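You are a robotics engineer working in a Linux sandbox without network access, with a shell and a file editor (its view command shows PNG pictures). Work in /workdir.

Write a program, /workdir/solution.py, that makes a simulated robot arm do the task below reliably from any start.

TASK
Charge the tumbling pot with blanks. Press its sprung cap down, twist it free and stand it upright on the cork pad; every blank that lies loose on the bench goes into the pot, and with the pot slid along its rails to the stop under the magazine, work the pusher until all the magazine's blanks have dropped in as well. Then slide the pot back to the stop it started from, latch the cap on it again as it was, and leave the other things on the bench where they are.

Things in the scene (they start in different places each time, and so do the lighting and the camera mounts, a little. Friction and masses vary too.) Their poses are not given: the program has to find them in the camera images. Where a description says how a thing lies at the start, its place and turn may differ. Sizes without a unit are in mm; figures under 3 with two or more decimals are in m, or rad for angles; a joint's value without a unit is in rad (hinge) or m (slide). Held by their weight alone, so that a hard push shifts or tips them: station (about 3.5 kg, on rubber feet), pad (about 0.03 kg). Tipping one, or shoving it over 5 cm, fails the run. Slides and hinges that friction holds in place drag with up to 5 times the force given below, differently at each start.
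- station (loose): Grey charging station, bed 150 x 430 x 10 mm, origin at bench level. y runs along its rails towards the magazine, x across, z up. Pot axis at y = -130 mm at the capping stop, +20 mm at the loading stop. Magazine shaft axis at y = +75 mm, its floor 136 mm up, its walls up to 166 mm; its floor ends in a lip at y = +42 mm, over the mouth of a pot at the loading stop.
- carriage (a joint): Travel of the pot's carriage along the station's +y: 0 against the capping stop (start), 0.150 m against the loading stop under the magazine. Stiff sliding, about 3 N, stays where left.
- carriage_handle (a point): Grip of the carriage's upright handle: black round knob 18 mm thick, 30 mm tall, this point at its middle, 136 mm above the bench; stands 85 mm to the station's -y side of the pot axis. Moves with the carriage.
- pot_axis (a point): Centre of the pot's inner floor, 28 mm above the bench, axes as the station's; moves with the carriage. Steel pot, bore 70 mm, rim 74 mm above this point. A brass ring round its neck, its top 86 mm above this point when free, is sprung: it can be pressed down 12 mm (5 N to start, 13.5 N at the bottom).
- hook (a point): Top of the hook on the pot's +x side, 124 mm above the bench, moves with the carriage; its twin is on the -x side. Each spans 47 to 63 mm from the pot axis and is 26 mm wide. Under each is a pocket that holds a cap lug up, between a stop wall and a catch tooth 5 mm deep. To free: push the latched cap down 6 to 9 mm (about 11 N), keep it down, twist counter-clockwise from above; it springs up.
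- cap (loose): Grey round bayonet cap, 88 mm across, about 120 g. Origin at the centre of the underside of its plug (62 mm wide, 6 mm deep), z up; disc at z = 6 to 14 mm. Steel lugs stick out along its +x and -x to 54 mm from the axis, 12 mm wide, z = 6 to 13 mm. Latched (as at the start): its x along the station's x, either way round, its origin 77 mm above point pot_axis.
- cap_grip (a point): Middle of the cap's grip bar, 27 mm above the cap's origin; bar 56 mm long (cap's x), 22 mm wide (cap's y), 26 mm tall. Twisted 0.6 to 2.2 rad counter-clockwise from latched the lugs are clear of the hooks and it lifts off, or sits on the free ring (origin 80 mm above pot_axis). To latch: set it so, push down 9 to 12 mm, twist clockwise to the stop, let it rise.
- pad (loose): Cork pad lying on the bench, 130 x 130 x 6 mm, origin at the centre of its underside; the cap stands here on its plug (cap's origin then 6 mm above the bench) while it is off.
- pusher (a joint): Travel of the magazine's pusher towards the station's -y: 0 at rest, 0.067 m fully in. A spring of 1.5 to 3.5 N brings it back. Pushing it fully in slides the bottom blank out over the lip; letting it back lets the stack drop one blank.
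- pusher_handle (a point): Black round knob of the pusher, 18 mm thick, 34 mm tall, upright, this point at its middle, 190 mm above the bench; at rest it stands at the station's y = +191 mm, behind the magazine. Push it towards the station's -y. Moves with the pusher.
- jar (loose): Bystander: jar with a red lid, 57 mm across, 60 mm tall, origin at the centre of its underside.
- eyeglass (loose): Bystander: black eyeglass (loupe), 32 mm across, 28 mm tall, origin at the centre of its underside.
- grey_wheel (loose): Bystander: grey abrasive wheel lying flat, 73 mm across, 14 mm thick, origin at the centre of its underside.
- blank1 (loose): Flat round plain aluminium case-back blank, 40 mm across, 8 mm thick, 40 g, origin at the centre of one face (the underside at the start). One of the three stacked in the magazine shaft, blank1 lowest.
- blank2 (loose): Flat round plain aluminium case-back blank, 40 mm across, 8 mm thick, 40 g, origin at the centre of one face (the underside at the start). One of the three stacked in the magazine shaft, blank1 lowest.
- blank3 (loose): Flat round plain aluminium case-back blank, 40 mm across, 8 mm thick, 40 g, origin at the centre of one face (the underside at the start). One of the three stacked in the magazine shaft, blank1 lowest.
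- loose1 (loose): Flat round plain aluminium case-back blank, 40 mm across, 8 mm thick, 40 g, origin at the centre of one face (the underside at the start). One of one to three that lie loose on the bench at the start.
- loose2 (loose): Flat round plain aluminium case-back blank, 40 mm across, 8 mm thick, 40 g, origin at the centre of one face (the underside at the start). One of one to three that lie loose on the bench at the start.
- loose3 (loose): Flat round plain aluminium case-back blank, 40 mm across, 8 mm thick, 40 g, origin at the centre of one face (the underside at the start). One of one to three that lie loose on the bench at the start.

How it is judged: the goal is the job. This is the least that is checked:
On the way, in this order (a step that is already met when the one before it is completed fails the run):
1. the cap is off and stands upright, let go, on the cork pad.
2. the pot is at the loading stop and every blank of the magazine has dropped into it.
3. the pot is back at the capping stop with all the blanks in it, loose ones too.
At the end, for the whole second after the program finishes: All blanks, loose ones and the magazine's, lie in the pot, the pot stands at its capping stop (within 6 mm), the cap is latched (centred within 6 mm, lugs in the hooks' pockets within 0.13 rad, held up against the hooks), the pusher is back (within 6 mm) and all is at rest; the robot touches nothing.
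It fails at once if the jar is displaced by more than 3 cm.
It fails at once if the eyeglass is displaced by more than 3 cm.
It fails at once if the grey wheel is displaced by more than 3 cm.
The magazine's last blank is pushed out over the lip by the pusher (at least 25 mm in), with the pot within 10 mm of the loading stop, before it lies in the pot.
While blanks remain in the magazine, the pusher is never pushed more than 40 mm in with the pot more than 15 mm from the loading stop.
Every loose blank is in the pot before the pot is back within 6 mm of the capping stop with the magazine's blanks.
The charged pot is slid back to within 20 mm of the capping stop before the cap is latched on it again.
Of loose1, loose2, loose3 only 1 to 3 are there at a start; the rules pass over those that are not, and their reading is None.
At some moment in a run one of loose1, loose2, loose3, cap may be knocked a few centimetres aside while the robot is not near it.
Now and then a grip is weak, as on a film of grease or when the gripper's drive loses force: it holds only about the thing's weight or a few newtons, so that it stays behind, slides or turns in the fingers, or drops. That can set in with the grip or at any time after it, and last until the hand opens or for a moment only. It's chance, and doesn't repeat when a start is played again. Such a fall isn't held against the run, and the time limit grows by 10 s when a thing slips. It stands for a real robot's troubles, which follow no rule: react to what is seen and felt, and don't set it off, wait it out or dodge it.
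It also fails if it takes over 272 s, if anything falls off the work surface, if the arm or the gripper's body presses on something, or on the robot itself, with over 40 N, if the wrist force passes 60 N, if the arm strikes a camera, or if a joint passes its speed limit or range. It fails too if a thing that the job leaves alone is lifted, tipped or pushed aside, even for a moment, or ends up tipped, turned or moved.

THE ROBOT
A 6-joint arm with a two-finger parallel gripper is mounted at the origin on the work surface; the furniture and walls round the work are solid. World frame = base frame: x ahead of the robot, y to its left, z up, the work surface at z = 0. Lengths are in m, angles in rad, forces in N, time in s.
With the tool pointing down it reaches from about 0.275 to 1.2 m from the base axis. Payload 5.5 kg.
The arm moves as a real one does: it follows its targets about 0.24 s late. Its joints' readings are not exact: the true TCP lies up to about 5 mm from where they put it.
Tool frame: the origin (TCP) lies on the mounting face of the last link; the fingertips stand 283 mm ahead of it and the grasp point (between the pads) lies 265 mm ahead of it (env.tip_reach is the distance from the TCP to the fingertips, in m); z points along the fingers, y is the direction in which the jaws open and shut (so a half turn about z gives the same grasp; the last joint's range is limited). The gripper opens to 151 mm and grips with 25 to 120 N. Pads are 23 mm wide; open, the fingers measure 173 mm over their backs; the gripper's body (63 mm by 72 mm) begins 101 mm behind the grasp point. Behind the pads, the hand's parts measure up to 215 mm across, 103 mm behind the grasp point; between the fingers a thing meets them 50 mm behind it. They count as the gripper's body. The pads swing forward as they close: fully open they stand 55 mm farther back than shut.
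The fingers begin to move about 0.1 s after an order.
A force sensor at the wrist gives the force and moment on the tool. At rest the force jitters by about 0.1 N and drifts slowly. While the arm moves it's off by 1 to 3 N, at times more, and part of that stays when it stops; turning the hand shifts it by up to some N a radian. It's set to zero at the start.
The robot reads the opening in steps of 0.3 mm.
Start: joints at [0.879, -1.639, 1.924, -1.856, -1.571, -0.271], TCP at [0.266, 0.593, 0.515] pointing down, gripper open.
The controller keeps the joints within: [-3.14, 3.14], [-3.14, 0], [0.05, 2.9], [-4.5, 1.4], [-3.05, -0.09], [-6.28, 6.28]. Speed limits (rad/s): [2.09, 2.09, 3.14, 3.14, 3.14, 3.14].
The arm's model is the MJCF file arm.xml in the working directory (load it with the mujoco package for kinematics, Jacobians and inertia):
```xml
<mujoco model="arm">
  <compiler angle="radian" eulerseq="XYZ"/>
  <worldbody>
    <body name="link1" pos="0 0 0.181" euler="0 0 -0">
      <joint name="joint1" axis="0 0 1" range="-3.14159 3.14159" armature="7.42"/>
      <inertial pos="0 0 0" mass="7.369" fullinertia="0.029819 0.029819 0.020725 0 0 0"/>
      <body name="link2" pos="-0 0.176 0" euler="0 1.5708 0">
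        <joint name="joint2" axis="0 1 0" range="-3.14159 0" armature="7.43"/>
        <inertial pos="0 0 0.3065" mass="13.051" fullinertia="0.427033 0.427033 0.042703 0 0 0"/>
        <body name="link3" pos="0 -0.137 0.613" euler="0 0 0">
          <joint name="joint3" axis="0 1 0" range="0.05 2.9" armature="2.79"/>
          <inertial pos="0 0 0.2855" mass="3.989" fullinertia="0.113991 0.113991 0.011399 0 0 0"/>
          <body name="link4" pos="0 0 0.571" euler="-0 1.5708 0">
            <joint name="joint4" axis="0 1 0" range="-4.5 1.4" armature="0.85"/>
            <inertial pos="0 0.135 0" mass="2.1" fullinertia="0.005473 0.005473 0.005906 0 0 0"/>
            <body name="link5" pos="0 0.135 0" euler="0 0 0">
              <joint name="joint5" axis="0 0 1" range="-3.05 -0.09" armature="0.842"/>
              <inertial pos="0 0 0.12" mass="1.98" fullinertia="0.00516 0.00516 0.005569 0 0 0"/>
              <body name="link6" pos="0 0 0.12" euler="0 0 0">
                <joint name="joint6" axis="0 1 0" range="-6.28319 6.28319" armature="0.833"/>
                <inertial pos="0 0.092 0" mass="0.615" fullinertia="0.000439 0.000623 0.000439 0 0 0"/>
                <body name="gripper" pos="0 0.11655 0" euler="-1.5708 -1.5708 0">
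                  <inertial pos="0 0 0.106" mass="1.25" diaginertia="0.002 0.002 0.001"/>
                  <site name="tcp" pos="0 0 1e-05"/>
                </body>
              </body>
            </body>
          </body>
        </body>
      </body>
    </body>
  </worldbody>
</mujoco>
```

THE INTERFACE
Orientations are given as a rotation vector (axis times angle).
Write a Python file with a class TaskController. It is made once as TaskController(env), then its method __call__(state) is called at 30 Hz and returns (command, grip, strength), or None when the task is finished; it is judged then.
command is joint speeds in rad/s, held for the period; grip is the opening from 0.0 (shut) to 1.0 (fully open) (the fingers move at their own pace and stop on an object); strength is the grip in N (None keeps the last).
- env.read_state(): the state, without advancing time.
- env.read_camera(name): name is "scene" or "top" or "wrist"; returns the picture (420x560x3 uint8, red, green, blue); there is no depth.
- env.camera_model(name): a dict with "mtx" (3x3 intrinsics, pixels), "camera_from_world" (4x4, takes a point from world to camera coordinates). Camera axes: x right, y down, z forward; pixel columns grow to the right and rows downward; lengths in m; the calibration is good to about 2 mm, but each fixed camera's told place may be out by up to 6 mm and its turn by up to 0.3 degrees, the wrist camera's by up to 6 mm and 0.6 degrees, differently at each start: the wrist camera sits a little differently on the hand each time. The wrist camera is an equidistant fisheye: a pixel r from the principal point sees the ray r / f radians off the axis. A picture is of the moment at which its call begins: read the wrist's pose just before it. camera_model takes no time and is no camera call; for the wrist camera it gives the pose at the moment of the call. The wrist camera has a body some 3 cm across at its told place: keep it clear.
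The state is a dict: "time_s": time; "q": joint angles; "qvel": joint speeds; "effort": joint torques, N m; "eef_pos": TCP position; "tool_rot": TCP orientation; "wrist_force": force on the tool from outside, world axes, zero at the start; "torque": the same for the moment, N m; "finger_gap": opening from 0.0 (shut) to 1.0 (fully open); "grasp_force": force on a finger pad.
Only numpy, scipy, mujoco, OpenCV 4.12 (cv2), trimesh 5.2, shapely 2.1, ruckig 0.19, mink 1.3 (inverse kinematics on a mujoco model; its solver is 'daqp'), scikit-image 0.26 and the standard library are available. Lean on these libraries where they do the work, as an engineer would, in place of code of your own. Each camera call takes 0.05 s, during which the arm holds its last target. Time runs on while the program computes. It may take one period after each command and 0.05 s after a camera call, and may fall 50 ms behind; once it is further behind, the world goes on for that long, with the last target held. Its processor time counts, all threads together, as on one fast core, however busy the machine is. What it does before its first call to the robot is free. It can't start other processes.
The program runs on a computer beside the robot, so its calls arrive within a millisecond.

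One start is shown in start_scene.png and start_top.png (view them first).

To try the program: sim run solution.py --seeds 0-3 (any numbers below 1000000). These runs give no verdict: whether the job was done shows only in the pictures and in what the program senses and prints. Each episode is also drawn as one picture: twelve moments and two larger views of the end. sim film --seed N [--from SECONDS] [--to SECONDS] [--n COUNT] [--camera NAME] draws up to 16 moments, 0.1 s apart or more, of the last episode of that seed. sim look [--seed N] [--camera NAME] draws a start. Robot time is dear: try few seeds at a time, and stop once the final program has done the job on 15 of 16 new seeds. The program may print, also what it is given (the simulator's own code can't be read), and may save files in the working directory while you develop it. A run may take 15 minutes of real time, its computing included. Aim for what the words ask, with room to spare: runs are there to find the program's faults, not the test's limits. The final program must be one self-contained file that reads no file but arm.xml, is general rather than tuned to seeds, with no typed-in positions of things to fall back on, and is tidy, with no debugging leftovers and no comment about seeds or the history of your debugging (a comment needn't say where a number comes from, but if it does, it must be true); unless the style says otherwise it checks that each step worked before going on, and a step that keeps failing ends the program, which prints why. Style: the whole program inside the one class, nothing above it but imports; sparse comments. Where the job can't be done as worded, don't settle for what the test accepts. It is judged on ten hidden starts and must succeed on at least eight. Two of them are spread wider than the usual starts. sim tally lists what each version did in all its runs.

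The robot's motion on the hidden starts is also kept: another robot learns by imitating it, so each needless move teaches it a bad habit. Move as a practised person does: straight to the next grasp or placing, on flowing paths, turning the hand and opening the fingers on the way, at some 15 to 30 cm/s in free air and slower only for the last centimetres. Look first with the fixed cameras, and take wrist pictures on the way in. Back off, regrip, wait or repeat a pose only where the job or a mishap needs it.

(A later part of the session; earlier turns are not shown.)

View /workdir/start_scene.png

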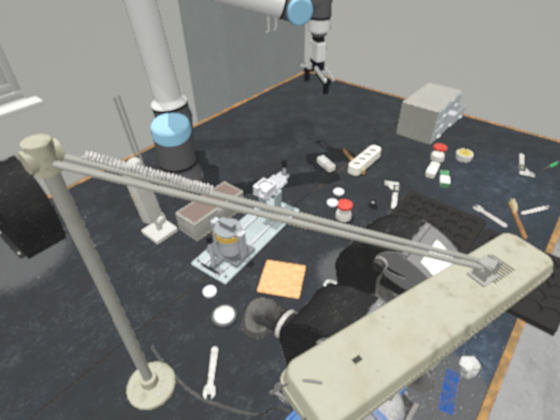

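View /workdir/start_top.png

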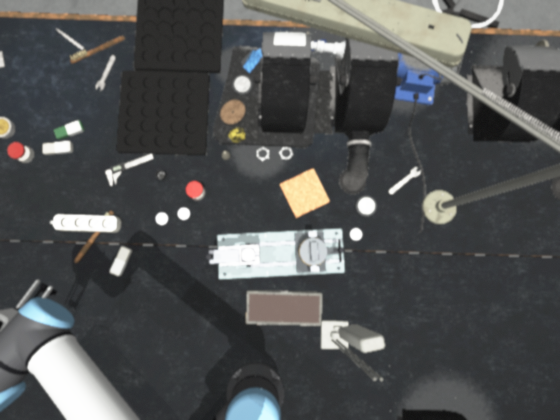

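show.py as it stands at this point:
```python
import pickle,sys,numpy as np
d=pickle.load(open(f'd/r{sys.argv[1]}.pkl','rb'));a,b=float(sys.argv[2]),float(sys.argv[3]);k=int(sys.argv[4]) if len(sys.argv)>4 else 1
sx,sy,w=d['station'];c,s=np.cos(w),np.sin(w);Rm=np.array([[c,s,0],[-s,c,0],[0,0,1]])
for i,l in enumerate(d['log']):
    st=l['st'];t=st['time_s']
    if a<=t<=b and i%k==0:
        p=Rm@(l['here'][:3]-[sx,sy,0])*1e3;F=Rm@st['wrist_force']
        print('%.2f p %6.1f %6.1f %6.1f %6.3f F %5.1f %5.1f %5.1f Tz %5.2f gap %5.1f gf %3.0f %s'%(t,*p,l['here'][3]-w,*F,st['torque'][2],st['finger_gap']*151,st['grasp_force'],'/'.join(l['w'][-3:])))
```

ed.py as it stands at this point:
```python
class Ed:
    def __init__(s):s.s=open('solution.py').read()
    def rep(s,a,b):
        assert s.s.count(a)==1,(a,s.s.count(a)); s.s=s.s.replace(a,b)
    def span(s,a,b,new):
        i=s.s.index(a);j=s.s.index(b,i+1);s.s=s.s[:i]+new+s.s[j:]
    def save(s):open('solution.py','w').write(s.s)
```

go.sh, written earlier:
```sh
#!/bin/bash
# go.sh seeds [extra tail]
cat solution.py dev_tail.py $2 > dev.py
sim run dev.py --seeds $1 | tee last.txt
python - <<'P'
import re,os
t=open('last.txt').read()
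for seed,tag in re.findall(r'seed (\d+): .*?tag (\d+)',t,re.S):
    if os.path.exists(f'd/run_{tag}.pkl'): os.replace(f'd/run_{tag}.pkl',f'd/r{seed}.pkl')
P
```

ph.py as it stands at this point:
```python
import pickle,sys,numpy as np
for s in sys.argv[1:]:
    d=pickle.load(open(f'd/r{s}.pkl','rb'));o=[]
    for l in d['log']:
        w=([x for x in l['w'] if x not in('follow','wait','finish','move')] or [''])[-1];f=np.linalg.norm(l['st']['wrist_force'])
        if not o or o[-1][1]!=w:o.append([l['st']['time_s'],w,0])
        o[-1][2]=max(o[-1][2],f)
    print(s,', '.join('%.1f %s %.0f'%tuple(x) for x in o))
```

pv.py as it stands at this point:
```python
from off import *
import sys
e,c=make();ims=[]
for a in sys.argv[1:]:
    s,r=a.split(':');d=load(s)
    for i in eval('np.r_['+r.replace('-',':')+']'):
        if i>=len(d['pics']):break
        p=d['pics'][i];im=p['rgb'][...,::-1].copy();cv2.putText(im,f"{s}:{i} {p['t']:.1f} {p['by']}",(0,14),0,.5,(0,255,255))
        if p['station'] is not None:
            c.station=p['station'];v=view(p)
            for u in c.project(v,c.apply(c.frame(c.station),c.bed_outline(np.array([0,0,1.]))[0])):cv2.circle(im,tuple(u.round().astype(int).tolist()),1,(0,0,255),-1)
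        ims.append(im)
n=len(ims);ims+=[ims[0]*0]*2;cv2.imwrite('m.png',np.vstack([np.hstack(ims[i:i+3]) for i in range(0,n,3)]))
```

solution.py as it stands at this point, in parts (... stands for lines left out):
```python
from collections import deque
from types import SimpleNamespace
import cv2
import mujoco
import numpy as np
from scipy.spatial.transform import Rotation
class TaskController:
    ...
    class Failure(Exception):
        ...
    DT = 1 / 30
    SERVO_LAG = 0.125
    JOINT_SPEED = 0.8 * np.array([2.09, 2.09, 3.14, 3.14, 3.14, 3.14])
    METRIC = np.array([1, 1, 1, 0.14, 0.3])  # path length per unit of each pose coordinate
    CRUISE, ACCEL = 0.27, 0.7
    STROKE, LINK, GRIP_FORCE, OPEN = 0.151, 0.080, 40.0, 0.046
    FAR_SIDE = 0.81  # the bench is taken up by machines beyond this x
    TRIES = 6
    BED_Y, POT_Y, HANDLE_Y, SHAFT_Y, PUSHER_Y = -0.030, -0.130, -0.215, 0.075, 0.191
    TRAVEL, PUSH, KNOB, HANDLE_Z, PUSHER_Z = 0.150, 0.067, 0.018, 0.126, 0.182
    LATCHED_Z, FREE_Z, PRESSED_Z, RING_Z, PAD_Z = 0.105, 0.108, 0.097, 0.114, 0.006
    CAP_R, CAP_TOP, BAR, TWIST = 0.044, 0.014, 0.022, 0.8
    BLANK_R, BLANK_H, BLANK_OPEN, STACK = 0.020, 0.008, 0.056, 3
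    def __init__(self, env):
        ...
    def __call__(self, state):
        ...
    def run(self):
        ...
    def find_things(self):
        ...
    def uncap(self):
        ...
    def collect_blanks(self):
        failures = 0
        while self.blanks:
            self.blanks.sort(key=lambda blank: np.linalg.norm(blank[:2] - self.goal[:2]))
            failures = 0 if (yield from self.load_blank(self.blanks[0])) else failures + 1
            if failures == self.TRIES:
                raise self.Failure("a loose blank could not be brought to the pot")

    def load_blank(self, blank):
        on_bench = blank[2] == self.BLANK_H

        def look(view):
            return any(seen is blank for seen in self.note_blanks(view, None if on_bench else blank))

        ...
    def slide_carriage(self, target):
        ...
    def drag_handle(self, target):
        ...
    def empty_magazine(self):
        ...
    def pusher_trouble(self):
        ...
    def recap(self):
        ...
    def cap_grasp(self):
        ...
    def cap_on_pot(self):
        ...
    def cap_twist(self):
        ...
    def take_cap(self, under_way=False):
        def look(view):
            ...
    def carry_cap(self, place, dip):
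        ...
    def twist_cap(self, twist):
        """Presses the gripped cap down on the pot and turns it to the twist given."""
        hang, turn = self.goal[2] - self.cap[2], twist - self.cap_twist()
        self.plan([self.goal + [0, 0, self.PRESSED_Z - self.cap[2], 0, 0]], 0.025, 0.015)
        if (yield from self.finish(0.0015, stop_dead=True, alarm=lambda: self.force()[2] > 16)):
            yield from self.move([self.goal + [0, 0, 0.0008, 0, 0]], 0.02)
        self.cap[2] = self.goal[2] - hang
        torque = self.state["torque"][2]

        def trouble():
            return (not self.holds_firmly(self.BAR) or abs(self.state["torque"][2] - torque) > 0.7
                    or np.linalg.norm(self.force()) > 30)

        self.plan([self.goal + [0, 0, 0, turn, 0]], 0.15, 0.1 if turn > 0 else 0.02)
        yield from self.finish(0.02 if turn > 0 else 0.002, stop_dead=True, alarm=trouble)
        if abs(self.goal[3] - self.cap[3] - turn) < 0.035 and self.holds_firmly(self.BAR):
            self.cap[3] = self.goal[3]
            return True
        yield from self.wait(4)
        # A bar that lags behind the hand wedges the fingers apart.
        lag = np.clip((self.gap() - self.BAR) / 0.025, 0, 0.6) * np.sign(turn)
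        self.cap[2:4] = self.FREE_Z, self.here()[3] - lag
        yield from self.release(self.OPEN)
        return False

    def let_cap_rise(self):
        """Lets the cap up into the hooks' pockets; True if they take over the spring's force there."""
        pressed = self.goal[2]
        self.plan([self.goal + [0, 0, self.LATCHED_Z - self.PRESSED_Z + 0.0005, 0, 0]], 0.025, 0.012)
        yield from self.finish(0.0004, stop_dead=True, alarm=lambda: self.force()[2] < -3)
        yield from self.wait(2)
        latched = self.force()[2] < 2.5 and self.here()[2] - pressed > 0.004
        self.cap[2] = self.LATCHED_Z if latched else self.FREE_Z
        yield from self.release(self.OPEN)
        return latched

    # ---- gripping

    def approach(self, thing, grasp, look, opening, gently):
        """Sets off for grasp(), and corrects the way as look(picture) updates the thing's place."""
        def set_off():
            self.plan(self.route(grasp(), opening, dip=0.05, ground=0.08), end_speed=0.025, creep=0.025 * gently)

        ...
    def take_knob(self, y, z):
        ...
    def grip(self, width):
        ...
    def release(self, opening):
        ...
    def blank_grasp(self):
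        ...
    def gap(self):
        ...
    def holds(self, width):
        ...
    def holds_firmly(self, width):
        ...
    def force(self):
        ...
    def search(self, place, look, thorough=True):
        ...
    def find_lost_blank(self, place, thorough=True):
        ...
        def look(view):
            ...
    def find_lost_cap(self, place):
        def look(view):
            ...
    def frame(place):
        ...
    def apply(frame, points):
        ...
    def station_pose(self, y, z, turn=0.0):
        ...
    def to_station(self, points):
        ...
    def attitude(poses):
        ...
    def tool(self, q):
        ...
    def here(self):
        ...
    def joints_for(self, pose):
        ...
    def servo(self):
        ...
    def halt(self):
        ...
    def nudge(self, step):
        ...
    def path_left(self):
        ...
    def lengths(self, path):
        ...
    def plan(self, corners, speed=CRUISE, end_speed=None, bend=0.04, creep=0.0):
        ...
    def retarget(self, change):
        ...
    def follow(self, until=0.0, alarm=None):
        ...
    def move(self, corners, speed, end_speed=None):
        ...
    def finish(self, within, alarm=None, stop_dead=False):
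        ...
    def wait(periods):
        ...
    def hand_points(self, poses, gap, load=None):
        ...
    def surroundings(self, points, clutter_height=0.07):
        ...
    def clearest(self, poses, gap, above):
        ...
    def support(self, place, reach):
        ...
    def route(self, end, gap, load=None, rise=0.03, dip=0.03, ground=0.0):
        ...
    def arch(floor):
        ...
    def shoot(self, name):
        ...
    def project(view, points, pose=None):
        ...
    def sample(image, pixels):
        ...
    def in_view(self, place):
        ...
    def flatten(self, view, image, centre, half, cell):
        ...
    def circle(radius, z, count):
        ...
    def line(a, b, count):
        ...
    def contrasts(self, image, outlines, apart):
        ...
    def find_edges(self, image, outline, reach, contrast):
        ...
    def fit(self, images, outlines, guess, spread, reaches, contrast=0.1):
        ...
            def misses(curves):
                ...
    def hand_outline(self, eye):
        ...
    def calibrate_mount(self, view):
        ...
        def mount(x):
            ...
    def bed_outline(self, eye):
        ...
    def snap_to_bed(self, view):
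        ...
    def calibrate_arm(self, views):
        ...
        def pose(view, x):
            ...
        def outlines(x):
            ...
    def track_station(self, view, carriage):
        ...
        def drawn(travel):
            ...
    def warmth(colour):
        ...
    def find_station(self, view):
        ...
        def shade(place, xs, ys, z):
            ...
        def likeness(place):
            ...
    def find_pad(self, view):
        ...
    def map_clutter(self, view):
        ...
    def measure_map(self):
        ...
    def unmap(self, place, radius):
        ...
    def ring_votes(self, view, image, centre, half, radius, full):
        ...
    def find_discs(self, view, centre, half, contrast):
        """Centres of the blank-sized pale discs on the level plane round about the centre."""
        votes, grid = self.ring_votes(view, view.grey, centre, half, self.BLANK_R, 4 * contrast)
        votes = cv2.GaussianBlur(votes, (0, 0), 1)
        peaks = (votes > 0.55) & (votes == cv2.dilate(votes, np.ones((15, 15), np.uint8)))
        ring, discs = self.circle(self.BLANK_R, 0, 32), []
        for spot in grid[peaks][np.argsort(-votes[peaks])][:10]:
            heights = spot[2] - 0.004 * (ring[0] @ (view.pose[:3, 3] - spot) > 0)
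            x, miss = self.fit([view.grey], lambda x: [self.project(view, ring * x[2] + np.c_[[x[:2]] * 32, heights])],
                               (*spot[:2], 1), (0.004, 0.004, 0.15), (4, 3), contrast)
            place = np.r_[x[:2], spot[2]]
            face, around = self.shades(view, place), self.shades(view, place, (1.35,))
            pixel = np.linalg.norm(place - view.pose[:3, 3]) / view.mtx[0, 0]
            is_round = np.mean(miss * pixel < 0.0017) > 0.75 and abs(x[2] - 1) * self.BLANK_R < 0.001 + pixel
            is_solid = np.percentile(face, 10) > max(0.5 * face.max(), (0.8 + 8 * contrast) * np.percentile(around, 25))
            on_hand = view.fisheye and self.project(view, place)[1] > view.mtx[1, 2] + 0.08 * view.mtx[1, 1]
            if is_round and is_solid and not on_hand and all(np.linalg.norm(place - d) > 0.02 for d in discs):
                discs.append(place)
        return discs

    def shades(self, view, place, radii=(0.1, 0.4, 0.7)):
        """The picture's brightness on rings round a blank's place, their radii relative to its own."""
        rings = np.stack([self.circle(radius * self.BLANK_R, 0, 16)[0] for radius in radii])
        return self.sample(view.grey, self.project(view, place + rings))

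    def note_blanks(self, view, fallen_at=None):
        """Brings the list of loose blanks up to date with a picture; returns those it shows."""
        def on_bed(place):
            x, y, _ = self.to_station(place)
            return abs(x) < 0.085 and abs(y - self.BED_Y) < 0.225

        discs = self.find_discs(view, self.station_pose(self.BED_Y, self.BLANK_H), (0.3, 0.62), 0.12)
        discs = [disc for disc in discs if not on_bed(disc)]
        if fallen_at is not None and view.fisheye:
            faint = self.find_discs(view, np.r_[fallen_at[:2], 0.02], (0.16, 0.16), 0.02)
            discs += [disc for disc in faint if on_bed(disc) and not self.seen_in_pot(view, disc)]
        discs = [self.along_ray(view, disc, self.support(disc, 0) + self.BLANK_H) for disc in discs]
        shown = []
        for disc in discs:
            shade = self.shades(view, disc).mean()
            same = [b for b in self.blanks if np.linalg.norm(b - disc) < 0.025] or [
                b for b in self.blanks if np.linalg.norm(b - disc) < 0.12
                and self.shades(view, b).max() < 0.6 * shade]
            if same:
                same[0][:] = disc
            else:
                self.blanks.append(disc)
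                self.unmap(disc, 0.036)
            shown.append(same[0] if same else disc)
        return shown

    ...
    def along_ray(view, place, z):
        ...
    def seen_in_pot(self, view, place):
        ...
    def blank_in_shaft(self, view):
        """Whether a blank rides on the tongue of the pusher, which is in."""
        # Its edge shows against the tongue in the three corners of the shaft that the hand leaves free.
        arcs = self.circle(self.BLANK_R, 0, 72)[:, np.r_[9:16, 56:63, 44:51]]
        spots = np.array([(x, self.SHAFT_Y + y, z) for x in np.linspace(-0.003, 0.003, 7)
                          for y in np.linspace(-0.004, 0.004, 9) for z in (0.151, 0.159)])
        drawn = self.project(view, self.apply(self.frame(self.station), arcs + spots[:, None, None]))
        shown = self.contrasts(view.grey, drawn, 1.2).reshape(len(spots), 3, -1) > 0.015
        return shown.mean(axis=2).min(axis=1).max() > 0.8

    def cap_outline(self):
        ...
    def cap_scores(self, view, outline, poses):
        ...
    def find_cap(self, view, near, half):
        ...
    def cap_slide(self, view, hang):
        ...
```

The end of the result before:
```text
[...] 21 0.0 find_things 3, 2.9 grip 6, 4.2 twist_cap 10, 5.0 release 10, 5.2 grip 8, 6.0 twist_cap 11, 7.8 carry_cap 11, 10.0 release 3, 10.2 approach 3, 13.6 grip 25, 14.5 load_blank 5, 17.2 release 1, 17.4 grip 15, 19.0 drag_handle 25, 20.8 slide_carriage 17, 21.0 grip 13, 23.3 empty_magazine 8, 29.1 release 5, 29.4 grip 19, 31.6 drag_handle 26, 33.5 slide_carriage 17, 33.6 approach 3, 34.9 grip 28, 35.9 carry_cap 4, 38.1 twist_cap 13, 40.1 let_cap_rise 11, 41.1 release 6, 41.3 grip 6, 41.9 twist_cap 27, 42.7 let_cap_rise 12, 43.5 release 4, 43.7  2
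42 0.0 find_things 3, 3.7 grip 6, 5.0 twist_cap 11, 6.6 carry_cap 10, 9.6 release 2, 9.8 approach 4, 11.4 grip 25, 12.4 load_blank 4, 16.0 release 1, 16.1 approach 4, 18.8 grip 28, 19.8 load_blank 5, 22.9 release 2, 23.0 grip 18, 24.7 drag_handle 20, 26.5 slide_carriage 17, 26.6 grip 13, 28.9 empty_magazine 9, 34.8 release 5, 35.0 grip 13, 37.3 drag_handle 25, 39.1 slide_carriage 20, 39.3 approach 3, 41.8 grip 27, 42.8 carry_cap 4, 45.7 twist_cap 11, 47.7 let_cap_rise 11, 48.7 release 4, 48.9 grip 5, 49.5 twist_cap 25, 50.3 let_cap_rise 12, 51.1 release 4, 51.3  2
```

```bash
cd /workdir; python show.py 42 42.3 42.9 2|cut -c1-84;python show.py 42 45.7 51.3 4|cut -c1-110; echo; python show.py 21 4.1 7 3|cut -c1-110; python pv.py 18:5-14
```

View /workdir/m.png

```text
42.35 p   82.1  281.5   26.6  0.801 F   0.1   0.1  -0.5 Tz -0.01 gap  45.9 gf   0 gr
42.42 p   82.0  281.4   23.9  0.801 F   0.6  -0.3  -0.9 Tz -0.02 gap  45.9 gf   0 gr
42.48 p   82.0  281.3   22.2  0.801 F   0.1  -0.2  -0.9 Tz -0.03 gap  45.9 gf   0 ta
42.55 p   82.0  281.3   21.3  0.800 F   0.1  -0.4  -0.6 Tz -0.03 gap  45.9 gf   0 ta
42.62 p   82.0  281.2   20.9  0.800 F   0.2  -0.4  -0.5 Tz -0.02 gap  37.1 gf   0 ta
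42.68 p   82.0  281.2   20.8  0.800 F   0.4  -0.5  -0.3 Tz -0.02 gap  26.3 gf   0 ta
42.75 p   82.4  281.2   21.2  0.800 F   2.2  -0.6  -1.3 Tz -0.02 gap  20.3 gf  41 ta
42.82 p   82.4  281.2   21.2  0.800 F   1.1  -0.1   1.7 Tz -0.01 gap  20.3 gf  41 re
42.88 p   82.3  281.2   21.2  0.800 F   1.3  -0.2   0.9 Tz -0.02 gap  20.3 gf  41 re
45.80 p   -0.0 -130.2  123.2  0.800 F  -0.6   0.3   3.0 Tz -0.00 gap  20.3 gf  41 twist_cap/twist_cap/finish
45.93 p    0.1 -130.2  122.9  0.800 F  -0.7   0.1   3.6 Tz -0.01 gap  20.3 gf  41 twist_cap/twist_cap/finish
46.07 p    0.2 -130.2  121.2  0.800 F  -1.1   0.1   4.9 Tz -0.01 gap  20.3 gf  42 twist_cap/twist_cap/finish
46.20 p    0.3 -130.3  118.3  0.800 F  -1.6   0.3   6.6 Tz -0.03 gap  20.3 gf  42 twist_cap/twist_cap/finish
46.33 p    0.3 -130.3  115.3  0.800 F  -1.9   1.2   9.5 Tz -0.03 gap  20.3 gf  42 twist_cap/twist_cap/finish
46.47 p    0.4 -130.3  113.3  0.800 F  -2.0   1.0  10.6 Tz -0.02 gap  20.3 gf  42 twist_cap/twist_cap/finish
46.60 p    0.4 -130.4  112.7  0.799 F  -2.0   1.0  10.7 Tz  0.01 gap  20.3 gf  42 twist_cap/twist_cap/finish
46.73 p    0.6 -130.5  112.9  0.776 F  -0.3   0.8  10.7 Tz  0.10 gap  20.3 gf  42 twist_cap/twist_cap/finish
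46.87 p    0.7 -130.6  113.0  0.683 F  -0.1   0.2  11.0 Tz  0.10 gap  20.3 gf  42 twist_cap/twist_cap/finish
47.00 p    0.7 -130.6  113.0  0.546 F  -0.2  -0.5   9.4 Tz  0.10 gap  20.3 gf  42 twist_cap/twist_cap/finish
47.13 p    0.7 -130.6  113.0  0.403 F   0.3  -0.2  10.1 Tz  0.10 gap  20.3 gf  42 twist_cap/twist_cap/finish
47.27 p    0.7 -130.6  113.0  0.261 F   0.3  -0.2  10.3 Tz  0.10 gap  20.3 gf  42 twist_cap/twist_cap/finish
47.40 p    0.7 -130.6  113.0  0.134 F   1.2  -0.5  10.5 Tz  0.08 gap  20.3 gf  42 twist_cap/twist_cap/finish
47.53 p    0.7 -130.6  113.0  0.045 F   0.5  -0.4  10.8 Tz  0.09 gap  20.3 gf  42 twist_cap/twist_cap/finish
47.67 p    0.7 -130.6  113.0 -0.000 F   0.4  -0.6  10.5 Tz  0.09 gap  20.3 gf  42 twist_cap/twist_cap/finish
47.80 p    0.7 -130.6  113.0 -0.017 F   0.3  -0.9  10.5 Tz  0.09 gap  20.3 gf  42 let_cap_rise/let_cap_rise/fi
47.93 p    0.7 -130.6  113.3 -0.021 F   0.7  -0.8  10.0 Tz  0.10 gap  20.3 gf  42 let_cap_rise/let_cap_rise/fi
48.07 p    0.7 -130.5  115.0 -0.020 F   0.6  -0.9   8.4 Tz  0.07 gap  20.3 gf  42 let_cap_rise/let_cap_rise/fi
48.20 p    0.7 -130.5  117.9 -0.020 F   1.1  -0.9   6.8 Tz  0.05 gap  20.3 gf  42 let_cap_rise/let_cap_rise/fi
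48.33 p    0.6 -130.5  120.2 -0.020 F   1.6  -0.9   5.2 Tz  0.01 gap  20.3 gf  42 let_cap_rise/let_cap_rise/fi
48.47 p    0.5 -130.4  121.0 -0.020 F   1.6  -1.7   2.3 Tz -0.01 gap  20.3 gf  41 let_cap_rise/let_cap_rise/fi
48.60 p    0.4 -130.3  121.0 -0.020 F   1.8  -1.8   2.3 Tz -0.02 gap  20.3 gf  41 let_cap_rise/let_cap_rise/fi
48.73 p    0.4 -130.3  121.0 -0.020 F   1.7  -1.7   2.6 Tz -0.02 gap  20.3 gf  41 let_cap_rise/let_cap_rise/re
48.87 p    0.2 -130.2  120.7 -0.020 F   0.3  -1.5  -0.7 Tz -0.02 gap  24.2 gf   0 let_cap_rise/let_cap_rise/re
49.00 p    0.0 -130.0  120.5 -0.020 F  -0.1  -0.6  -0.2 Tz -0.03 gap  44.9 gf   0 grip/grip/finish
49.13 p   -0.0 -130.0  120.8 -0.020 F  -0.2  -0.5  -0.3 Tz -0.02 gap  45.9 gf   0 grip/grip/finish
49.27 p   -0.0 -130.0  122.1 -0.020 F   0.1  -0.7   0.1 Tz -0.01 gap  45.9 gf   0 take_cap/grip/grip
49.40 p    0.0 -130.0  123.0 -0.020 F   0.2  -0.6  -0.3 Tz -0.02 gap  26.3 gf   0 take_cap/grip/grip
49.53 p    0.2 -130.2  123.3 -0.020 F  -1.1   0.3   4.6 Tz -0.02 gap  20.0 gf  41 twist_cap/twist_cap/finish
49.67 p    0.2 -130.2  123.3 -0.020 F  -1.3   0.4   5.1 Tz -0.01 gap  20.0 gf  41 twist_cap/twist_cap/finish
49.80 p    0.3 -130.2  122.0 -0.020 F  -1.1   0.4   6.5 Tz -0.02 gap  20.0 gf  41 twist_cap/twist_cap/finish
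49.93 p    0.3 -130.3  119.2 -0.020 F  -1.6   0.5   8.2 Tz -0.01 gap  20.0 gf  41 twist_cap/twist_cap/finish
50.07 p    0.4 -130.3  116.1 -0.020 F  -2.3   1.3  10.1 Tz -0.02 gap  20.0 gf  42 twist_cap/twist_cap/finish
50.20 p    0.6 -130.5  114.0 -0.020 F  -4.1   2.9  22.8 Tz -0.02 gap  20.0 gf  43 twist_cap/move/follow
50.33 p    0.9 -130.7  114.5 -0.020 F  -2.1   1.2  11.5 Tz -0.03 gap  20.0 gf  42 let_cap_rise/let_cap_rise/fi
50.47 p    1.0 -130.8  115.2 -0.020 F  -1.7   1.0  10.5 Tz -0.02 gap  20.0 gf  42 let_cap_rise/let_cap_rise/fi
50.60 p    1.0 -130.8  116.9 -0.020 F  -1.1   0.7   8.8 Tz -0.02 gap  20.0 gf  42 let_cap_rise/let_cap_rise/fi
50.73 p    1.0 -130.8  119.8 -0.020 F  -0.8  -0.0   7.5 Tz -0.02 gap  20.0 gf  41 let_cap_rise/let_cap_rise/fi
50.87 p    1.0 -130.8  122.3 -0.020 F  -0.3  -0.2   5.6 Tz -0.02 gap  20.0 gf  41 let_cap_rise/let_cap_rise/fi
51.00 p    0.9 -130.7  123.4 -0.020 F   2.3  -2.4  -1.8 Tz -0.03 gap  20.0 gf  40 let_cap_rise/let_cap_rise/fi
51.13 p    0.7 -130.6  123.5 -0.020 F   2.2  -2.4  -1.6 Tz -0.04 gap  20.0 gf  40 let_cap_rise/let_cap_rise/re
51.27 p    0.6 -130.5  123.2 -0.020 F   0.1  -1.4  -0.7 Tz -0.03 gap  23.8 gf   0 let_cap_rise/let_cap_rise/re

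4.15 p    0.3 -129.9  119.8  0.001 F  -0.2  -2.7   4.3 Tz  0.01 gap  21.4 gf  17 take_cap/grip/grip
4.25 p    0.5 -129.9  120.2  0.001 F  -0.6  -0.2   3.6 Tz  0.00 gap  20.3 gf  41 twist_cap/twist_cap/finish
4.35 p    0.5 -129.9  120.2  0.001 F  -0.6  -0.1   4.0 Tz -0.00 gap  20.3 gf  41 twist_cap/twist_cap/finish
4.45 p    0.5 -130.0  119.7  0.001 F  -0.6  -0.8   5.6 Tz  0.00 gap  21.7 gf   8 twist_cap/twist_cap/finish
4.55 p    0.8 -130.0  118.4  0.001 F  -0.1   0.0   6.8 Tz  0.01 gap  22.1 gf   4 twist_cap/twist_cap/finish
4.65 p    0.9 -130.0  116.3  0.001 F  -0.8   0.7   7.7 Tz -0.00 gap  22.1 gf   4 twist_cap/twist_cap/finish
4.75 p    1.0 -130.0  114.4  0.001 F  -0.2   0.4   8.9 Tz  0.00 gap  22.1 gf   5 twist_cap/twist_cap/finish
4.85 p    1.1 -130.0  113.3  0.001 F  -0.0   0.4   9.7 Tz -0.00 gap  22.1 gf   5 twist_cap/twist_cap/finish
4.95 p    1.1 -130.0  112.9  0.001 F  -0.4   0.6   9.5 Tz -0.00 gap  22.1 gf   5 twist_cap/twist_cap/wait
5.05 p    1.8 -130.1  113.7  0.001 F  -0.1   0.5   9.8 Tz  0.00 gap  22.4 gf   5 twist_cap/twist_cap/release
5.15 p    1.9 -130.1  113.8  0.001 F   0.4   3.4   9.4 Tz -0.01 gap  25.9 gf   5 twist_cap/twist_cap/release
5.25 p    1.4 -130.0  113.4  0.001 F  -0.2  -0.2   0.4 Tz  0.01 gap  42.1 gf   0 grip/grip/finish
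5.35 p    1.1 -130.1  113.2  0.001 F   0.6  -0.6   0.5 Tz -0.00 gap  45.9 gf   0 grip/grip/finish
5.45 p    1.0 -130.0  114.1 -0.001 F   0.1  -0.1   0.5 Tz  0.01 gap  45.9 gf   0 grip/grip/finish
5.55 p    0.7 -130.0  116.8 -0.006 F  -0.2  -0.3   0.0 Tz  0.01 gap  45.9 gf   0 grip/grip/finish
5.65 p    0.6 -130.0  120.1 -0.011 F   0.1   0.1   0.4 Tz  0.02 gap  45.9 gf   0 grip/grip/finish
5.75 p    0.5 -130.0  122.3 -0.015 F   0.4  -0.3   0.1 Tz  0.00 gap  45.9 gf   0 take_cap/grip/grip
5.85 p    0.4 -129.9  123.0 -0.016 F   0.4  -0.6  -0.1 Tz  0.01 gap  42.1 gf   0 take_cap/grip/grip
5.95 p    0.4 -130.0  123.1 -0.016 F   1.2  -2.1   0.6 Tz  0.03 gap  26.3 gf   0 take_cap/grip/grip
6.05 p    0.8 -130.2  123.5 -0.016 F  -0.2  -2.2   7.8 Tz  0.07 gap  20.3 gf  39 twist_cap/twist_cap/finish
6.15 p    0.8 -130.2  123.6 -0.016 F  -0.6  -1.7   7.6 Tz  0.07 gap  20.3 gf  39 twist_cap/twist_cap/finish
6.25 p    0.8 -130.1  123.2 -0.016 F   0.2  -2.2   2.4 Tz  0.02 gap  21.0 gf  23 twist_cap/twist_cap/finish
6.35 p    0.6 -130.1  121.9 -0.016 F  -0.0  -2.1   2.0 Tz  0.02 gap  21.4 gf  19 twist_cap/twist_cap/finish
6.45 p    0.6 -130.1  119.7 -0.016 F  -0.4  -2.2   4.8 Tz  0.02 gap  21.4 gf  21 twist_cap/twist_cap/finish
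6.55 p    0.7 -130.1  117.5 -0.016 F  -0.9  -1.6   7.0 Tz  0.01 gap  21.4 gf  19 twist_cap/twist_cap/finish
6.65 p    0.8 -130.1  115.3 -0.016 F  -1.6  -1.3   8.2 Tz  0.01 gap  21.4 gf  19 twist_cap/twist_cap/finish
6.75 p    0.9 -130.1  113.7 -0.016 F  -1.9  -1.1   9.8 Tz  0.02 gap  21.4 gf  19 twist_cap/twist_cap/finish
6.85 p    1.0 -130.1  112.9 -0.016 F  -1.8  -0.9  10.2 Tz  0.01 gap  21.4 gf  19 twist_cap/twist_cap/finish
6.95 p    1.0 -130.1  112.7 -0.016 F  -1.7  -0.9  10.3 Tz -0.00 gap  21.4 gf  19 twist_cap/twist_cap/finish
```

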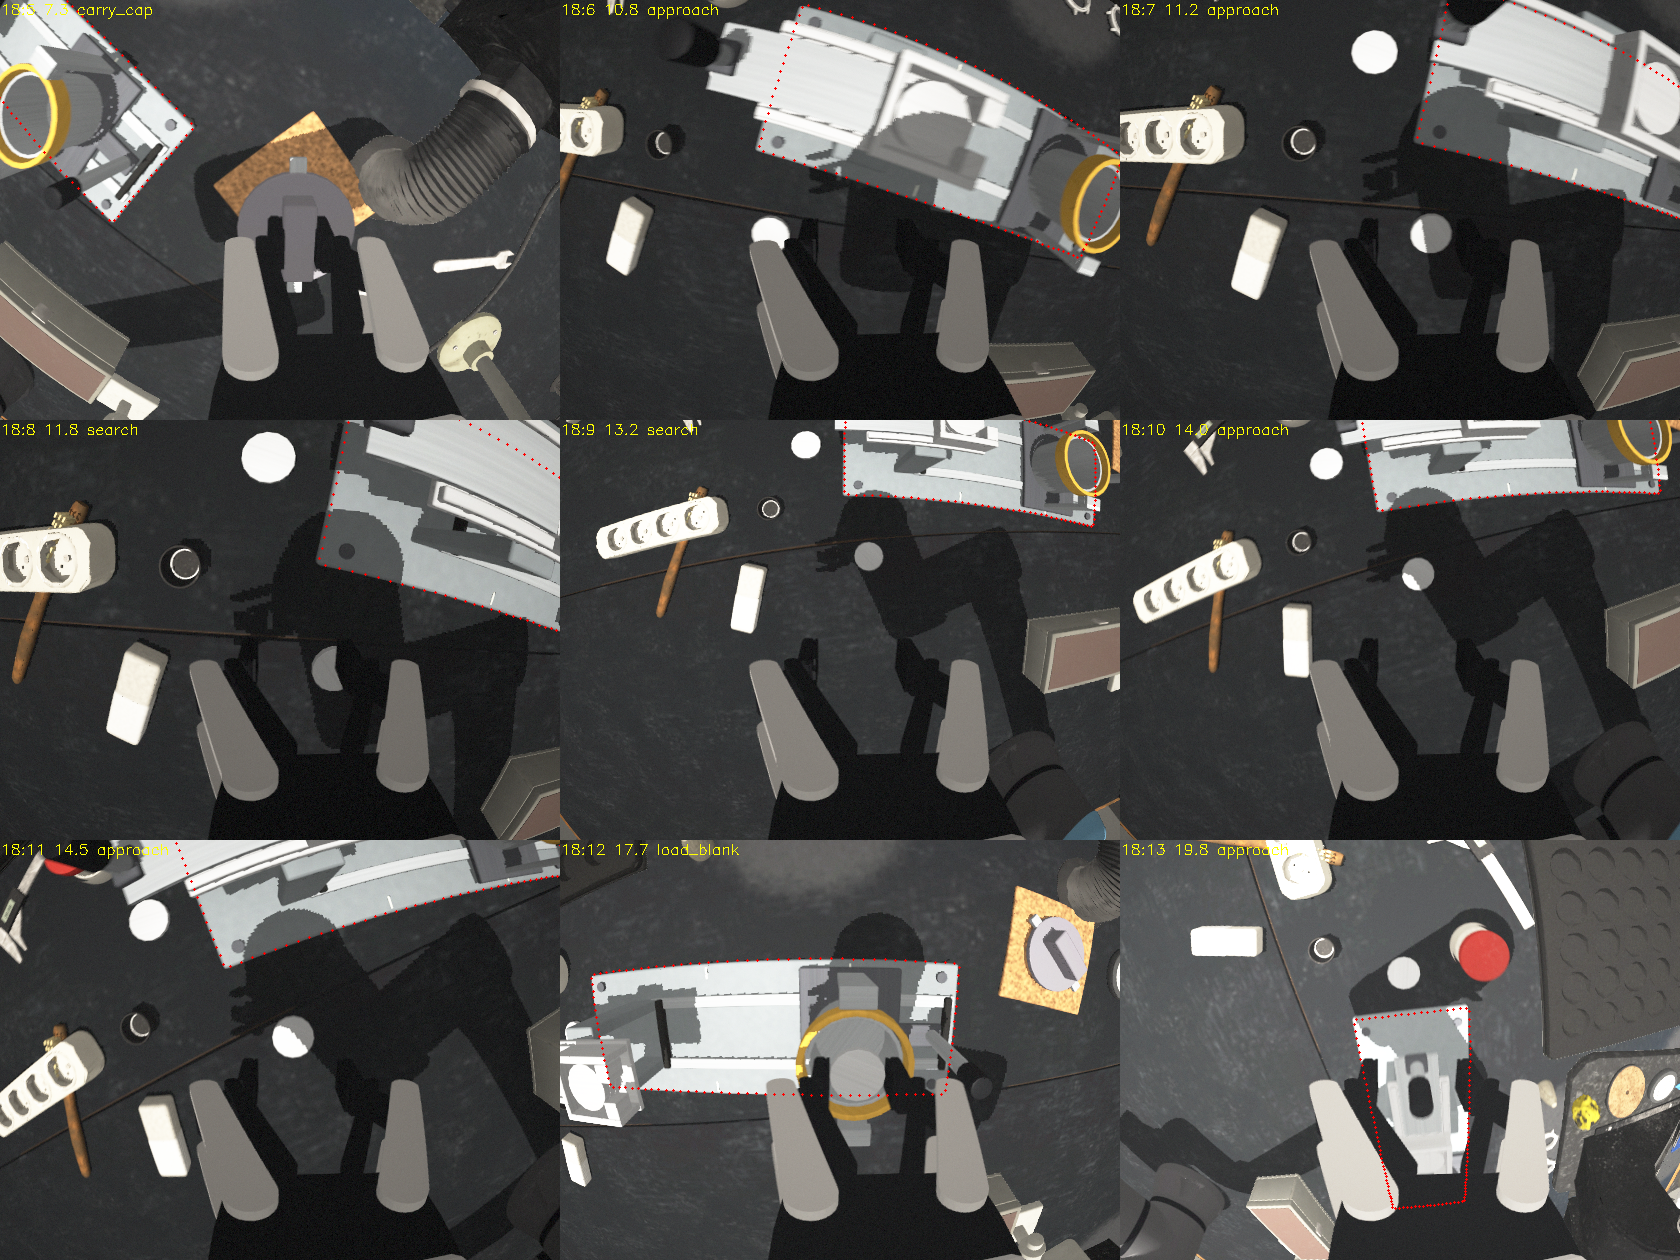

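```bash
cd /workdir; python - <<'E'
from ed import Ed
e=Ed()
e.span("    def let_cap_rise","    # ---- gripping",'''    def let_cap_rise(self):
        """Lets the cap up; True if the hooks hold it back, and no sooner than their pockets would."""
        pressed = self.here()[2]
        self.plan([self.goal + [0, 0, self.FREE_Z - self.PRESSED_Z + 0.001, 0, 0]], 0.025, 0.012, creep=0.003)
        held = yield from self.finish(0.0004, stop_dead=True, alarm=lambda: self.force()[2] < -3.5)
        latched = held and self.here()[2] - pressed > 0.0045
        self.cap[2] = self.FREE_Z
        yield from self.release(self.OPEN)
        return latched

''')
e.rep("max(0.5 * face.max(),","max(0.3 * face.max(),")
e.rep("(self.gap() - self.BAR) / 0.025","(self.gap() - self.BAR - 0.0005) / 0.025")
e.rep('''        while self.blanks:
''','''        while self.blanks:
            if not failures:
                self.note_blanks(self.shoot("top"), known_only=True)
''')
e.rep("def note_blanks(self, view, fallen_at=None):","def note_blanks(self, view, fallen_at=None, known_only=False):")
e.span("            if same:\n","        return shown",'''            if same:
                same[0][:] = disc
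                shown.append(same[0])
            elif not known_only:
                self.blanks.append(disc)
                self.unmap(disc, 0.036)
''')
e.rep("returns those it shows","returns the known ones it shows")
e.save()
E
cat > inj_tail.py <<'E'
_B3=TaskController
class TaskController(_B3):
    def __call__(s,st):
        r=super().__call__(st)
        if r is None: return r
        if not hasattr(s,'inj'):
            s.inj={k:list(v) for k,v in _pk.load(open('d/inj.pkl','rb')).get(s.tag,{}).items()}; s.left=0; s.prev=None
        w=s.log[-1]['w']; kind=None
        if st['grasp_force']>20 and s.opening==0 and not s.left:
            dist=np.linalg.norm(s.here()[:2]-s.station_pose(s.POT_Y,0)[:2])*1e3; z=s.here()[2]
            if w[-2:]==['load_blank','finish'] and s.inj.get('b') and dist<s.inj['b'][0]: kind='b'
            if 'carry_cap' in w and 'uncap' in w and s.inj.get('u') and dist>=s.inj['u'][0] and z>.125: kind='u'
            if 'carry_cap' in w and 'recap' in w and s.inj.get('r') and dist<s.inj['r'][0] and z>.04: kind='r'
            if kind: s.say('INJECT',kind,s.inj[kind].pop(0)); s.left=5; s.wide=st['finger_gap']+.035
        if s.left:
            s.left-=1
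            return r[0],s.wide,r[2]
        return r
E
python - <<'E'
import pickle
pickle.dump({'391931':dict(b=[300,110],u=[0],r=[150]),'401138':dict(b=[90],u=[60],r=[20]),'420647':dict(b=[55],u=[120]),'382599':dict(b=[140,35],r=[75])},open('d/inj.pkl','wb'))
E
./go.sh 0,1,3,4 inj_tail.py | grep -v 'shaft\|track'
```

```text
seed 0: stopped at 24.88 s: the force at the wrist passed 60 N (24.88 s)
  peaks (forces smoothed over 0.04 s; joint_speed as a share of its limit): {'wrist_N': 62.15, 'joint_speed': 0.62}
  printed:
    tag 391931
    3.1 blanks [[109.0, -290.0], [-13.0, 323.0], [-30.0, 394.0]] pad [189.  32.]
    6.3 INJECT u 0
    6.5 LOST cap at [   5. -127.  152.]
    7.0  cap [  10. -124.  116.] 2.09
    8.5 approach: seen True moved [  -84.    -5.    -4. -1249.     0.]
    11.2 GRIP failed 0.022 0.0 0
    11.5 LOST cap at [ -72. -142.  112.]
    11.7  cap [   7. -125.  121.] 0.78
    19.5 INJECT b 300
    19.7 LOST blank at [ 109. -289.   -0.]
    20.2  blanks [[-13.0, 321.0, 8.0], [-30.0, 393.0, 8.0], [109.0, -289.0, 8.0]]
    22.7 INJECT b 110
    22.9 LOST blank at [  44. -193.  132.]
    23.4  blanks [[-13.0, 321.0, 8.0], [-30.0, 393.0, 8.0], [37.0, -208.0, 24.0]]
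seed 1: ran (60.3 s)
  peaks (forces smoothed over 0.04 s; joint_speed as a share of its limit): {'wrist_N': 39.98, 'joint_speed': 0.45}
  printed:
    tag 401138
    3.1 blanks [[61.0, -400.0], [75.0, 383.0], [139.0, 245.0]] pad [190.  53.]
    6.8 INJECT u 60
    6.9 LOST cap at [ 72. -63. 159.]
    7.5  cap [139. -51.   0.] 0.08
    13.3 approach: seen True moved [-1.  5.  0.]
    16.1 INJECT b 90
    16.4 LOST blank at [   7. -114.  147.]
    21.1  blanks [[75.0, 381.0, 8.0], [61.0, -398.0, 8.0]]
    28.4 approach: seen True moved [-2.  5.  0.]
    53.3 INJECT r 20
    54.6 TWIST failed 0.8
    The pot is charged and capped.
    weak [(16.2, 'load_blank'), (23.8, 'load_blank'), (53.4, 'carry_cap')] late [(18.0, 0.13), (19.2, 0.13), (21.1, 0.13), (25.7, 0.13)]
seed 3: ran (56.8 s)
  peaks (forces smoothed over 0.04 s; joint_speed as a share of its limit): {'wrist_N': 32.5, 'joint_speed': 0.34}
  printed:
    tag 420647
    3.2 blanks [[86.0, -377.0], [117.0, 334.0], [47.0, 336.0]] pad [206. -43.]
    7.0 INJECT u 120
    7.2 LOST cap at [156. -66. 146.]
    7.8  cap [ 121. -109.    0.] 0.72
    16.5 INJECT b 55
    16.8 LOST blank at [   2. -131.  135.]
    17.2  blanks [[117.0, 332.0, 8.0], [46.0, 334.0, 8.0]]
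    47.9 approach: seen True moved [-22.  75.  -1.  20.   0.]
    The pot is charged and capped.
    weak [(6.5, 'carry_cap'), (7.2, 'carry_cap'), (16.6, 'load_blank')] late [(23.4, 0.13)]
seed 4: ran (64.09 s, 0.07 s of it while the program computed)
  peaks (forces smoothed over 0.04 s; joint_speed as a share of its limit): {'wrist_N': 48.07, 'joint_speed': 0.44}
  printed:
    tag 382599
    3.1 blanks [[57.0, 377.0], [145.0, 255.0], [151.0, -243.0]] pad [203. -92.]
    11.6 INJECT b 140
    11.7 LOST blank at [  84. -192.  127.]
    12.2  blanks [[142.0, 251.0, 8.0], [57.0, 373.0, 8.0], [112.0, -262.0, 8.0]]
    15.5 INJECT b 35
    15.7 LOST blank at [   6. -136.  141.]
    16.2  blanks [[142.0, 251.0, 8.0], [57.0, 373.0, 8.0]]
    18.3 approach: seen True moved [1. 4. 0.]
    24.5 approach: seen True moved [-0.  6.  0.]
    48.4 INJECT r 75
    48.5 LOST cap at [  37. -124.  163.]
    50.2  cap [  28. -130.  109.] 0.88
    51.1 approach: seen True moved [  -9.    1.   10. -282.    0.]
    56.2 TWIST failed 0.26
    58.0 TWIST failed 0.26
    59.5 TWIST failed 0.26
    61.1 TWIST failed 0.26
    62.8 TWIST failed 0.26
    Stopped at 62.8 s: the cap could not be latched
    weak [(11.7, 'load_blank'), (15.6, 'load_blank')] late [(21.9, 0.13), (62.4, 0.11)]
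seed 0 drawn, picture: /workdir/pics/film_46_0.png
seed 1 drawn, picture: /workdir/pics/film_46_1.png
seed 3 drawn, picture: /workdir/pics/film_46_3.png
seed 4 drawn, picture: /workdir/pics/film_46_4.png
4 run
```

```bash
cd /workdir; python show.py 0 23.4 25 2|cut -c1-110; python show.py 4 51 56.3 6|cut -c1-110; python - <<'E'
import pickle
for s in (0,4):
    print([(i,round(p['t'],1),p['by']) for i,p in enumerate(pickle.load(open(f'd/r{s}.pkl','rb'))['pics'])])
E
sed -i "s/im=p\['rgb'\]\[...,::-1\].copy();cv2.putText/im=p['rgb'][...,::-1].copy();cv2.putText/" pv.py; python pv.py 0:5-11 0:-3-0 2>/dev/null || true
```

```text
23.45 p  -72.2  105.9  130.5  0.000 F   1.2  -1.9   0.1 Tz -0.02 gap  36.8 gf  41 collect_blanks/load_blank/fo
23.52 p  -71.8   88.2  131.6  0.000 F   1.6  -0.2  -1.0 Tz -0.03 gap  36.8 gf  41 collect_blanks/load_blank/fo
23.58 p  -70.7   70.4  132.6  0.000 F   3.4  -1.2  -0.0 Tz -0.03 gap  36.8 gf  41 collect_blanks/load_blank/fo
23.65 p  -68.6   52.8  133.7  0.000 F   1.2  -2.2  -1.2 Tz -0.03 gap  36.8 gf  41 collect_blanks/load_blank/fo
23.72 p  -65.8   35.3  134.8  0.000 F   1.2  -1.9   0.9 Tz -0.03 gap  36.8 gf  41 collect_blanks/load_blank/fo
23.78 p  -62.1   18.0  136.0  0.000 F   3.4  -0.6   0.8 Tz -0.03 gap  36.8 gf  41 collect_blanks/load_blank/fo
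23.85 p  -57.7    0.8  137.1 -0.000 F   2.7  -0.9   0.3 Tz -0.02 gap  36.8 gf  41 collect_blanks/load_blank/fo
23.92 p  -52.5  -16.2  138.3 -0.000 F   3.0  -3.0  -1.2 Tz -0.03 gap  36.8 gf  41 collect_blanks/load_blank/fo
23.98 p  -46.7  -32.9  139.5 -0.000 F   2.9  -2.5   0.2 Tz -0.03 gap  36.8 gf  41 collect_blanks/load_blank/fo
24.05 p  -40.3  -49.2  140.6 -0.000 F   0.8  -1.1  -1.0 Tz -0.03 gap  36.8 gf  41 collect_blanks/load_blank/fo
24.12 p  -33.6  -64.8  141.7 -0.000 F   2.6  -1.5  -0.6 Tz -0.03 gap  36.8 gf  41 collect_blanks/load_blank/fo
24.18 p  -26.9  -79.3  142.5 -0.000 F   2.3  -2.3   0.0 Tz -0.02 gap  36.8 gf  41 collect_blanks/load_blank/fo
24.25 p  -20.4  -92.4  143.0 -0.000 F   3.5  -2.0   0.1 Tz -0.03 gap  36.8 gf  41 collect_blanks/load_blank/fo
24.32 p  -14.3 -103.9  143.1 -0.000 F   2.2  -2.9   0.8 Tz -0.03 gap  36.8 gf  41 collect_blanks/load_blank/fo
24.38 p   -8.8 -113.8  142.5 -0.000 F   2.1  -2.8   0.0 Tz -0.03 gap  36.8 gf  41 collect_blanks/load_blank/fo
24.45 p   -4.4 -121.5  140.4 -0.000 F   2.0  -3.7   0.8 Tz -0.02 gap  36.8 gf  41 collect_blanks/load_blank/fo
24.52 p   -1.5 -126.6  136.6 -0.000 F   2.7  -3.9   0.7 Tz -0.02 gap  36.8 gf  41 collect_blanks/load_blank/se
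24.58 p   -0.1 -129.2  131.5 -0.000 F   2.9  -2.4   0.6 Tz -0.03 gap  36.8 gf  41 collect_blanks/load_blank/se
24.65 p    0.2 -130.1  126.3 -0.000 F   1.9  -2.1  -0.7 Tz -0.03 gap  36.8 gf  41 collect_blanks/load_blank/se
24.72 p    0.2 -130.3  122.3 -0.000 F   1.4  -2.3  -1.2 Tz -0.02 gap  36.8 gf  41 collect_blanks/load_blank/se
24.78 p    0.0 -130.2  119.9 -0.000 F   1.7  -1.8  -0.9 Tz -0.02 gap  36.8 gf  41 collect_blanks/load_blank/re
24.85 p   -0.0 -130.1  119.0 -0.000 F   2.3  -1.8  -0.8 Tz -0.02 gap  36.8 gf  41 collect_blanks/load_blank/re
24.92 p    0.0 -130.1  118.8 -0.000 F   2.2  -1.8   0.0 Tz -0.02 gap  45.6 gf   0 collect_blanks/load_blank/fo
24.98 p    0.0 -130.0  118.8  0.000 F   2.2  -1.9   0.1 Tz -0.03 gap  50.1 gf   0 collect_blanks/load_blank/fo
51.20 p   12.9 -130.9  198.9  0.661 F   0.8   1.5  -1.8 Tz  0.00 gap  45.9 gf   0 grip/grip/finish
51.40 p   22.8 -130.1  180.8  0.798 F   0.8   0.8  -0.8 Tz  0.01 gap  45.9 gf   0 grip/grip/finish
51.60 p   21.3 -130.0  177.8  0.690 F   0.4   0.6   0.2 Tz -0.01 gap  45.9 gf   0 grip/grip/finish
51.80 p   19.3 -130.3  170.7  0.604 F  -0.1   0.5   0.7 Tz -0.01 gap  45.9 gf   0 grip/grip/finish
52.00 p   18.9 -130.2  160.7  0.598 F   0.1   1.2  -0.2 Tz -0.00 gap  45.9 gf   0 grip/grip/finish
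52.20 p   18.9 -130.2  155.5  0.598 F   0.3   1.0  -0.2 Tz -0.00 gap  45.9 gf   0 grip/grip/finish
52.40 p   18.9 -130.2  150.6  0.599 F  -0.0   0.7  -0.3 Tz  0.00 gap  45.9 gf   0 grip/grip/finish
52.60 p   18.9 -130.2  145.6  0.599 F  -0.3   0.9  -0.2 Tz -0.01 gap  45.9 gf   0 grip/grip/finish
52.80 p   18.9 -130.2  140.6  0.599 F  -0.0   0.8   0.2 Tz -0.00 gap  45.9 gf   0 grip/grip/finish
53.00 p   19.0 -130.2  135.8  0.599 F   0.3   0.6   3.3 Tz -0.01 gap  45.9 gf   2 grip/grip/finish
53.20 p   19.3 -130.7  134.3  0.599 F  -6.8  -0.8  14.5 Tz -0.07 gap  37.1 gf   9 take_cap/grip/grip
53.40 p   20.1 -130.5  135.3  0.599 F  -5.5   7.3  25.0 Tz -0.28 gap  22.4 gf  38 recap/carry_cap/follow
53.60 p   19.5 -130.0  137.8  0.599 F   4.0   6.7   1.5 Tz  0.08 gap  21.7 gf  38 recap/carry_cap/follow
53.85 p   12.3 -130.3  161.8  0.673 F   0.6   0.5   0.6 Tz -0.01 gap  21.4 gf  39 recap/carry_cap/follow
54.05 p    1.4 -130.2  155.4  0.789 F  -0.9  -0.3  -0.2 Tz  0.01 gap  21.4 gf  39 recap/carry_cap/finish
54.25 p    0.1 -130.5  134.7  0.803 F   1.0   0.3   7.5 Tz  0.02 gap  20.0 gf  40 recap/carry_cap/finish
54.45 p    0.7 -130.6  125.9  0.801 F   0.7   0.4  10.3 Tz  0.03 gap  20.0 gf  41 twist_cap/twist_cap/finish
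54.65 p    1.0 -131.0  127.1  0.801 F  -3.3   1.2  11.1 Tz -0.11 gap  20.0 gf  41 twist_cap/twist_cap/finish
54.85 p    1.5 -131.1  123.4  0.801 F   0.5   2.0  14.1 Tz -0.02 gap  20.0 gf  41 twist_cap/twist_cap/finish
55.05 p    1.9 -130.9  118.7  0.802 F   3.0   8.5  18.2 Tz  0.04 gap  20.0 gf  42 twist_cap/twist_cap/finish
55.25 p    2.6 -130.5  118.2  0.802 F   0.5   8.2   9.3 Tz -0.01 gap  20.0 gf  41 twist_cap/twist_cap/finish
55.45 p    3.0 -130.7  119.4  0.760 F   2.6   5.9   9.4 Tz  0.17 gap  20.0 gf  41 twist_cap/twist_cap/finish
55.65 p    3.1 -131.1  119.8  0.580 F   2.3   2.3  10.5 Tz  0.13 gap  20.0 gf  41 twist_cap/twist_cap/finish
55.85 p    2.6 -130.6  119.4  0.366 F  -4.7  15.0  12.6 Tz  0.95 gap  20.0 gf  42 twist_cap/twist_cap/wait
56.05 p    2.7 -130.8  119.4  0.275 F   2.6   4.5   2.8 Tz -0.19 gap  20.0 gf  40 twist_cap/twist_cap/release
56.25 p    2.5 -130.6  119.3  0.339 F   0.3   1.3  -0.3 Tz -0.01 gap  44.9 gf   0 grip/grip/finish
[(0, 0.0, 'find_things'), (1, 0.0, 'find_things'), (2, 1.4, 'find_things'), (3, 2.1, 'find_things'), (4, 2.8, 'find_things'), (5, 12.0, 'load_blank'), (6, 12.4, 'load_blank'), (7, 18.9, 'load_blank'), (8, 19.3, 'load_blank'), (9, 27.0, 'load_blank'), (10, 27.4, 'load_blank'), (11, 43.8, 'empty_magazine'), (12, 44.8, 'empty_magazine'), (13, 46.1, 'empty_magazine'), (14, 47.1, 'empty_magazine'), (15, 48.4, 'empty_magazine'), (16, 49.4, 'empty_magazine'), (17, 56.4, 'reach_cap'), (18, 56.8, 'reach_cap'), (19, 59.4, 'seat_cap'), (20, 69.4, 'latch')]
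[(0, 0.0, 'find_things'), (1, 0.0, 'find_things'), (2, 1.6, 'find_things'), (3, 2.3, 'find_things'), (4, 2.9, 'find_things'), (5, 7.3, 'carry_cap'), (6, 8.3, 'collect_blanks'), (7, 9.3, 'approach'), (8, 9.8, 'approach'), (9, 12.2, 'search'), (10, 12.9, 'approach'), (11, 13.3, 'approach'), (12, 16.2, 'search'), (13, 17.8, 'approach'), (14, 18.3, 'approach'), (15, 21.9, 'load_blank'), (16, 21.9, 'collect_blanks'), (17, 24.0, 'approach'), (18, 24.5, 'approach'), (19, 28.4, 'load_blank'), (20, 32.0, 'slide_carriage'), (21, 35.3, 'empty_magazine'), (22, 37.3, 'empty_magazine'), (23, 39.2, 'empty_magazine'), (24, 44.6, 'slide_carriage'), (25, 45.6, 'approach'), (26, 46.1, 'approach'), (27, 48.4, 'carry_cap'), (28, 49.0, 'search'), (29, 50.2, 'search'), (30, 50.7, 'approach'), (31, 51.1, 'approach'), (32, 53.7, 'carry_cap')]
```

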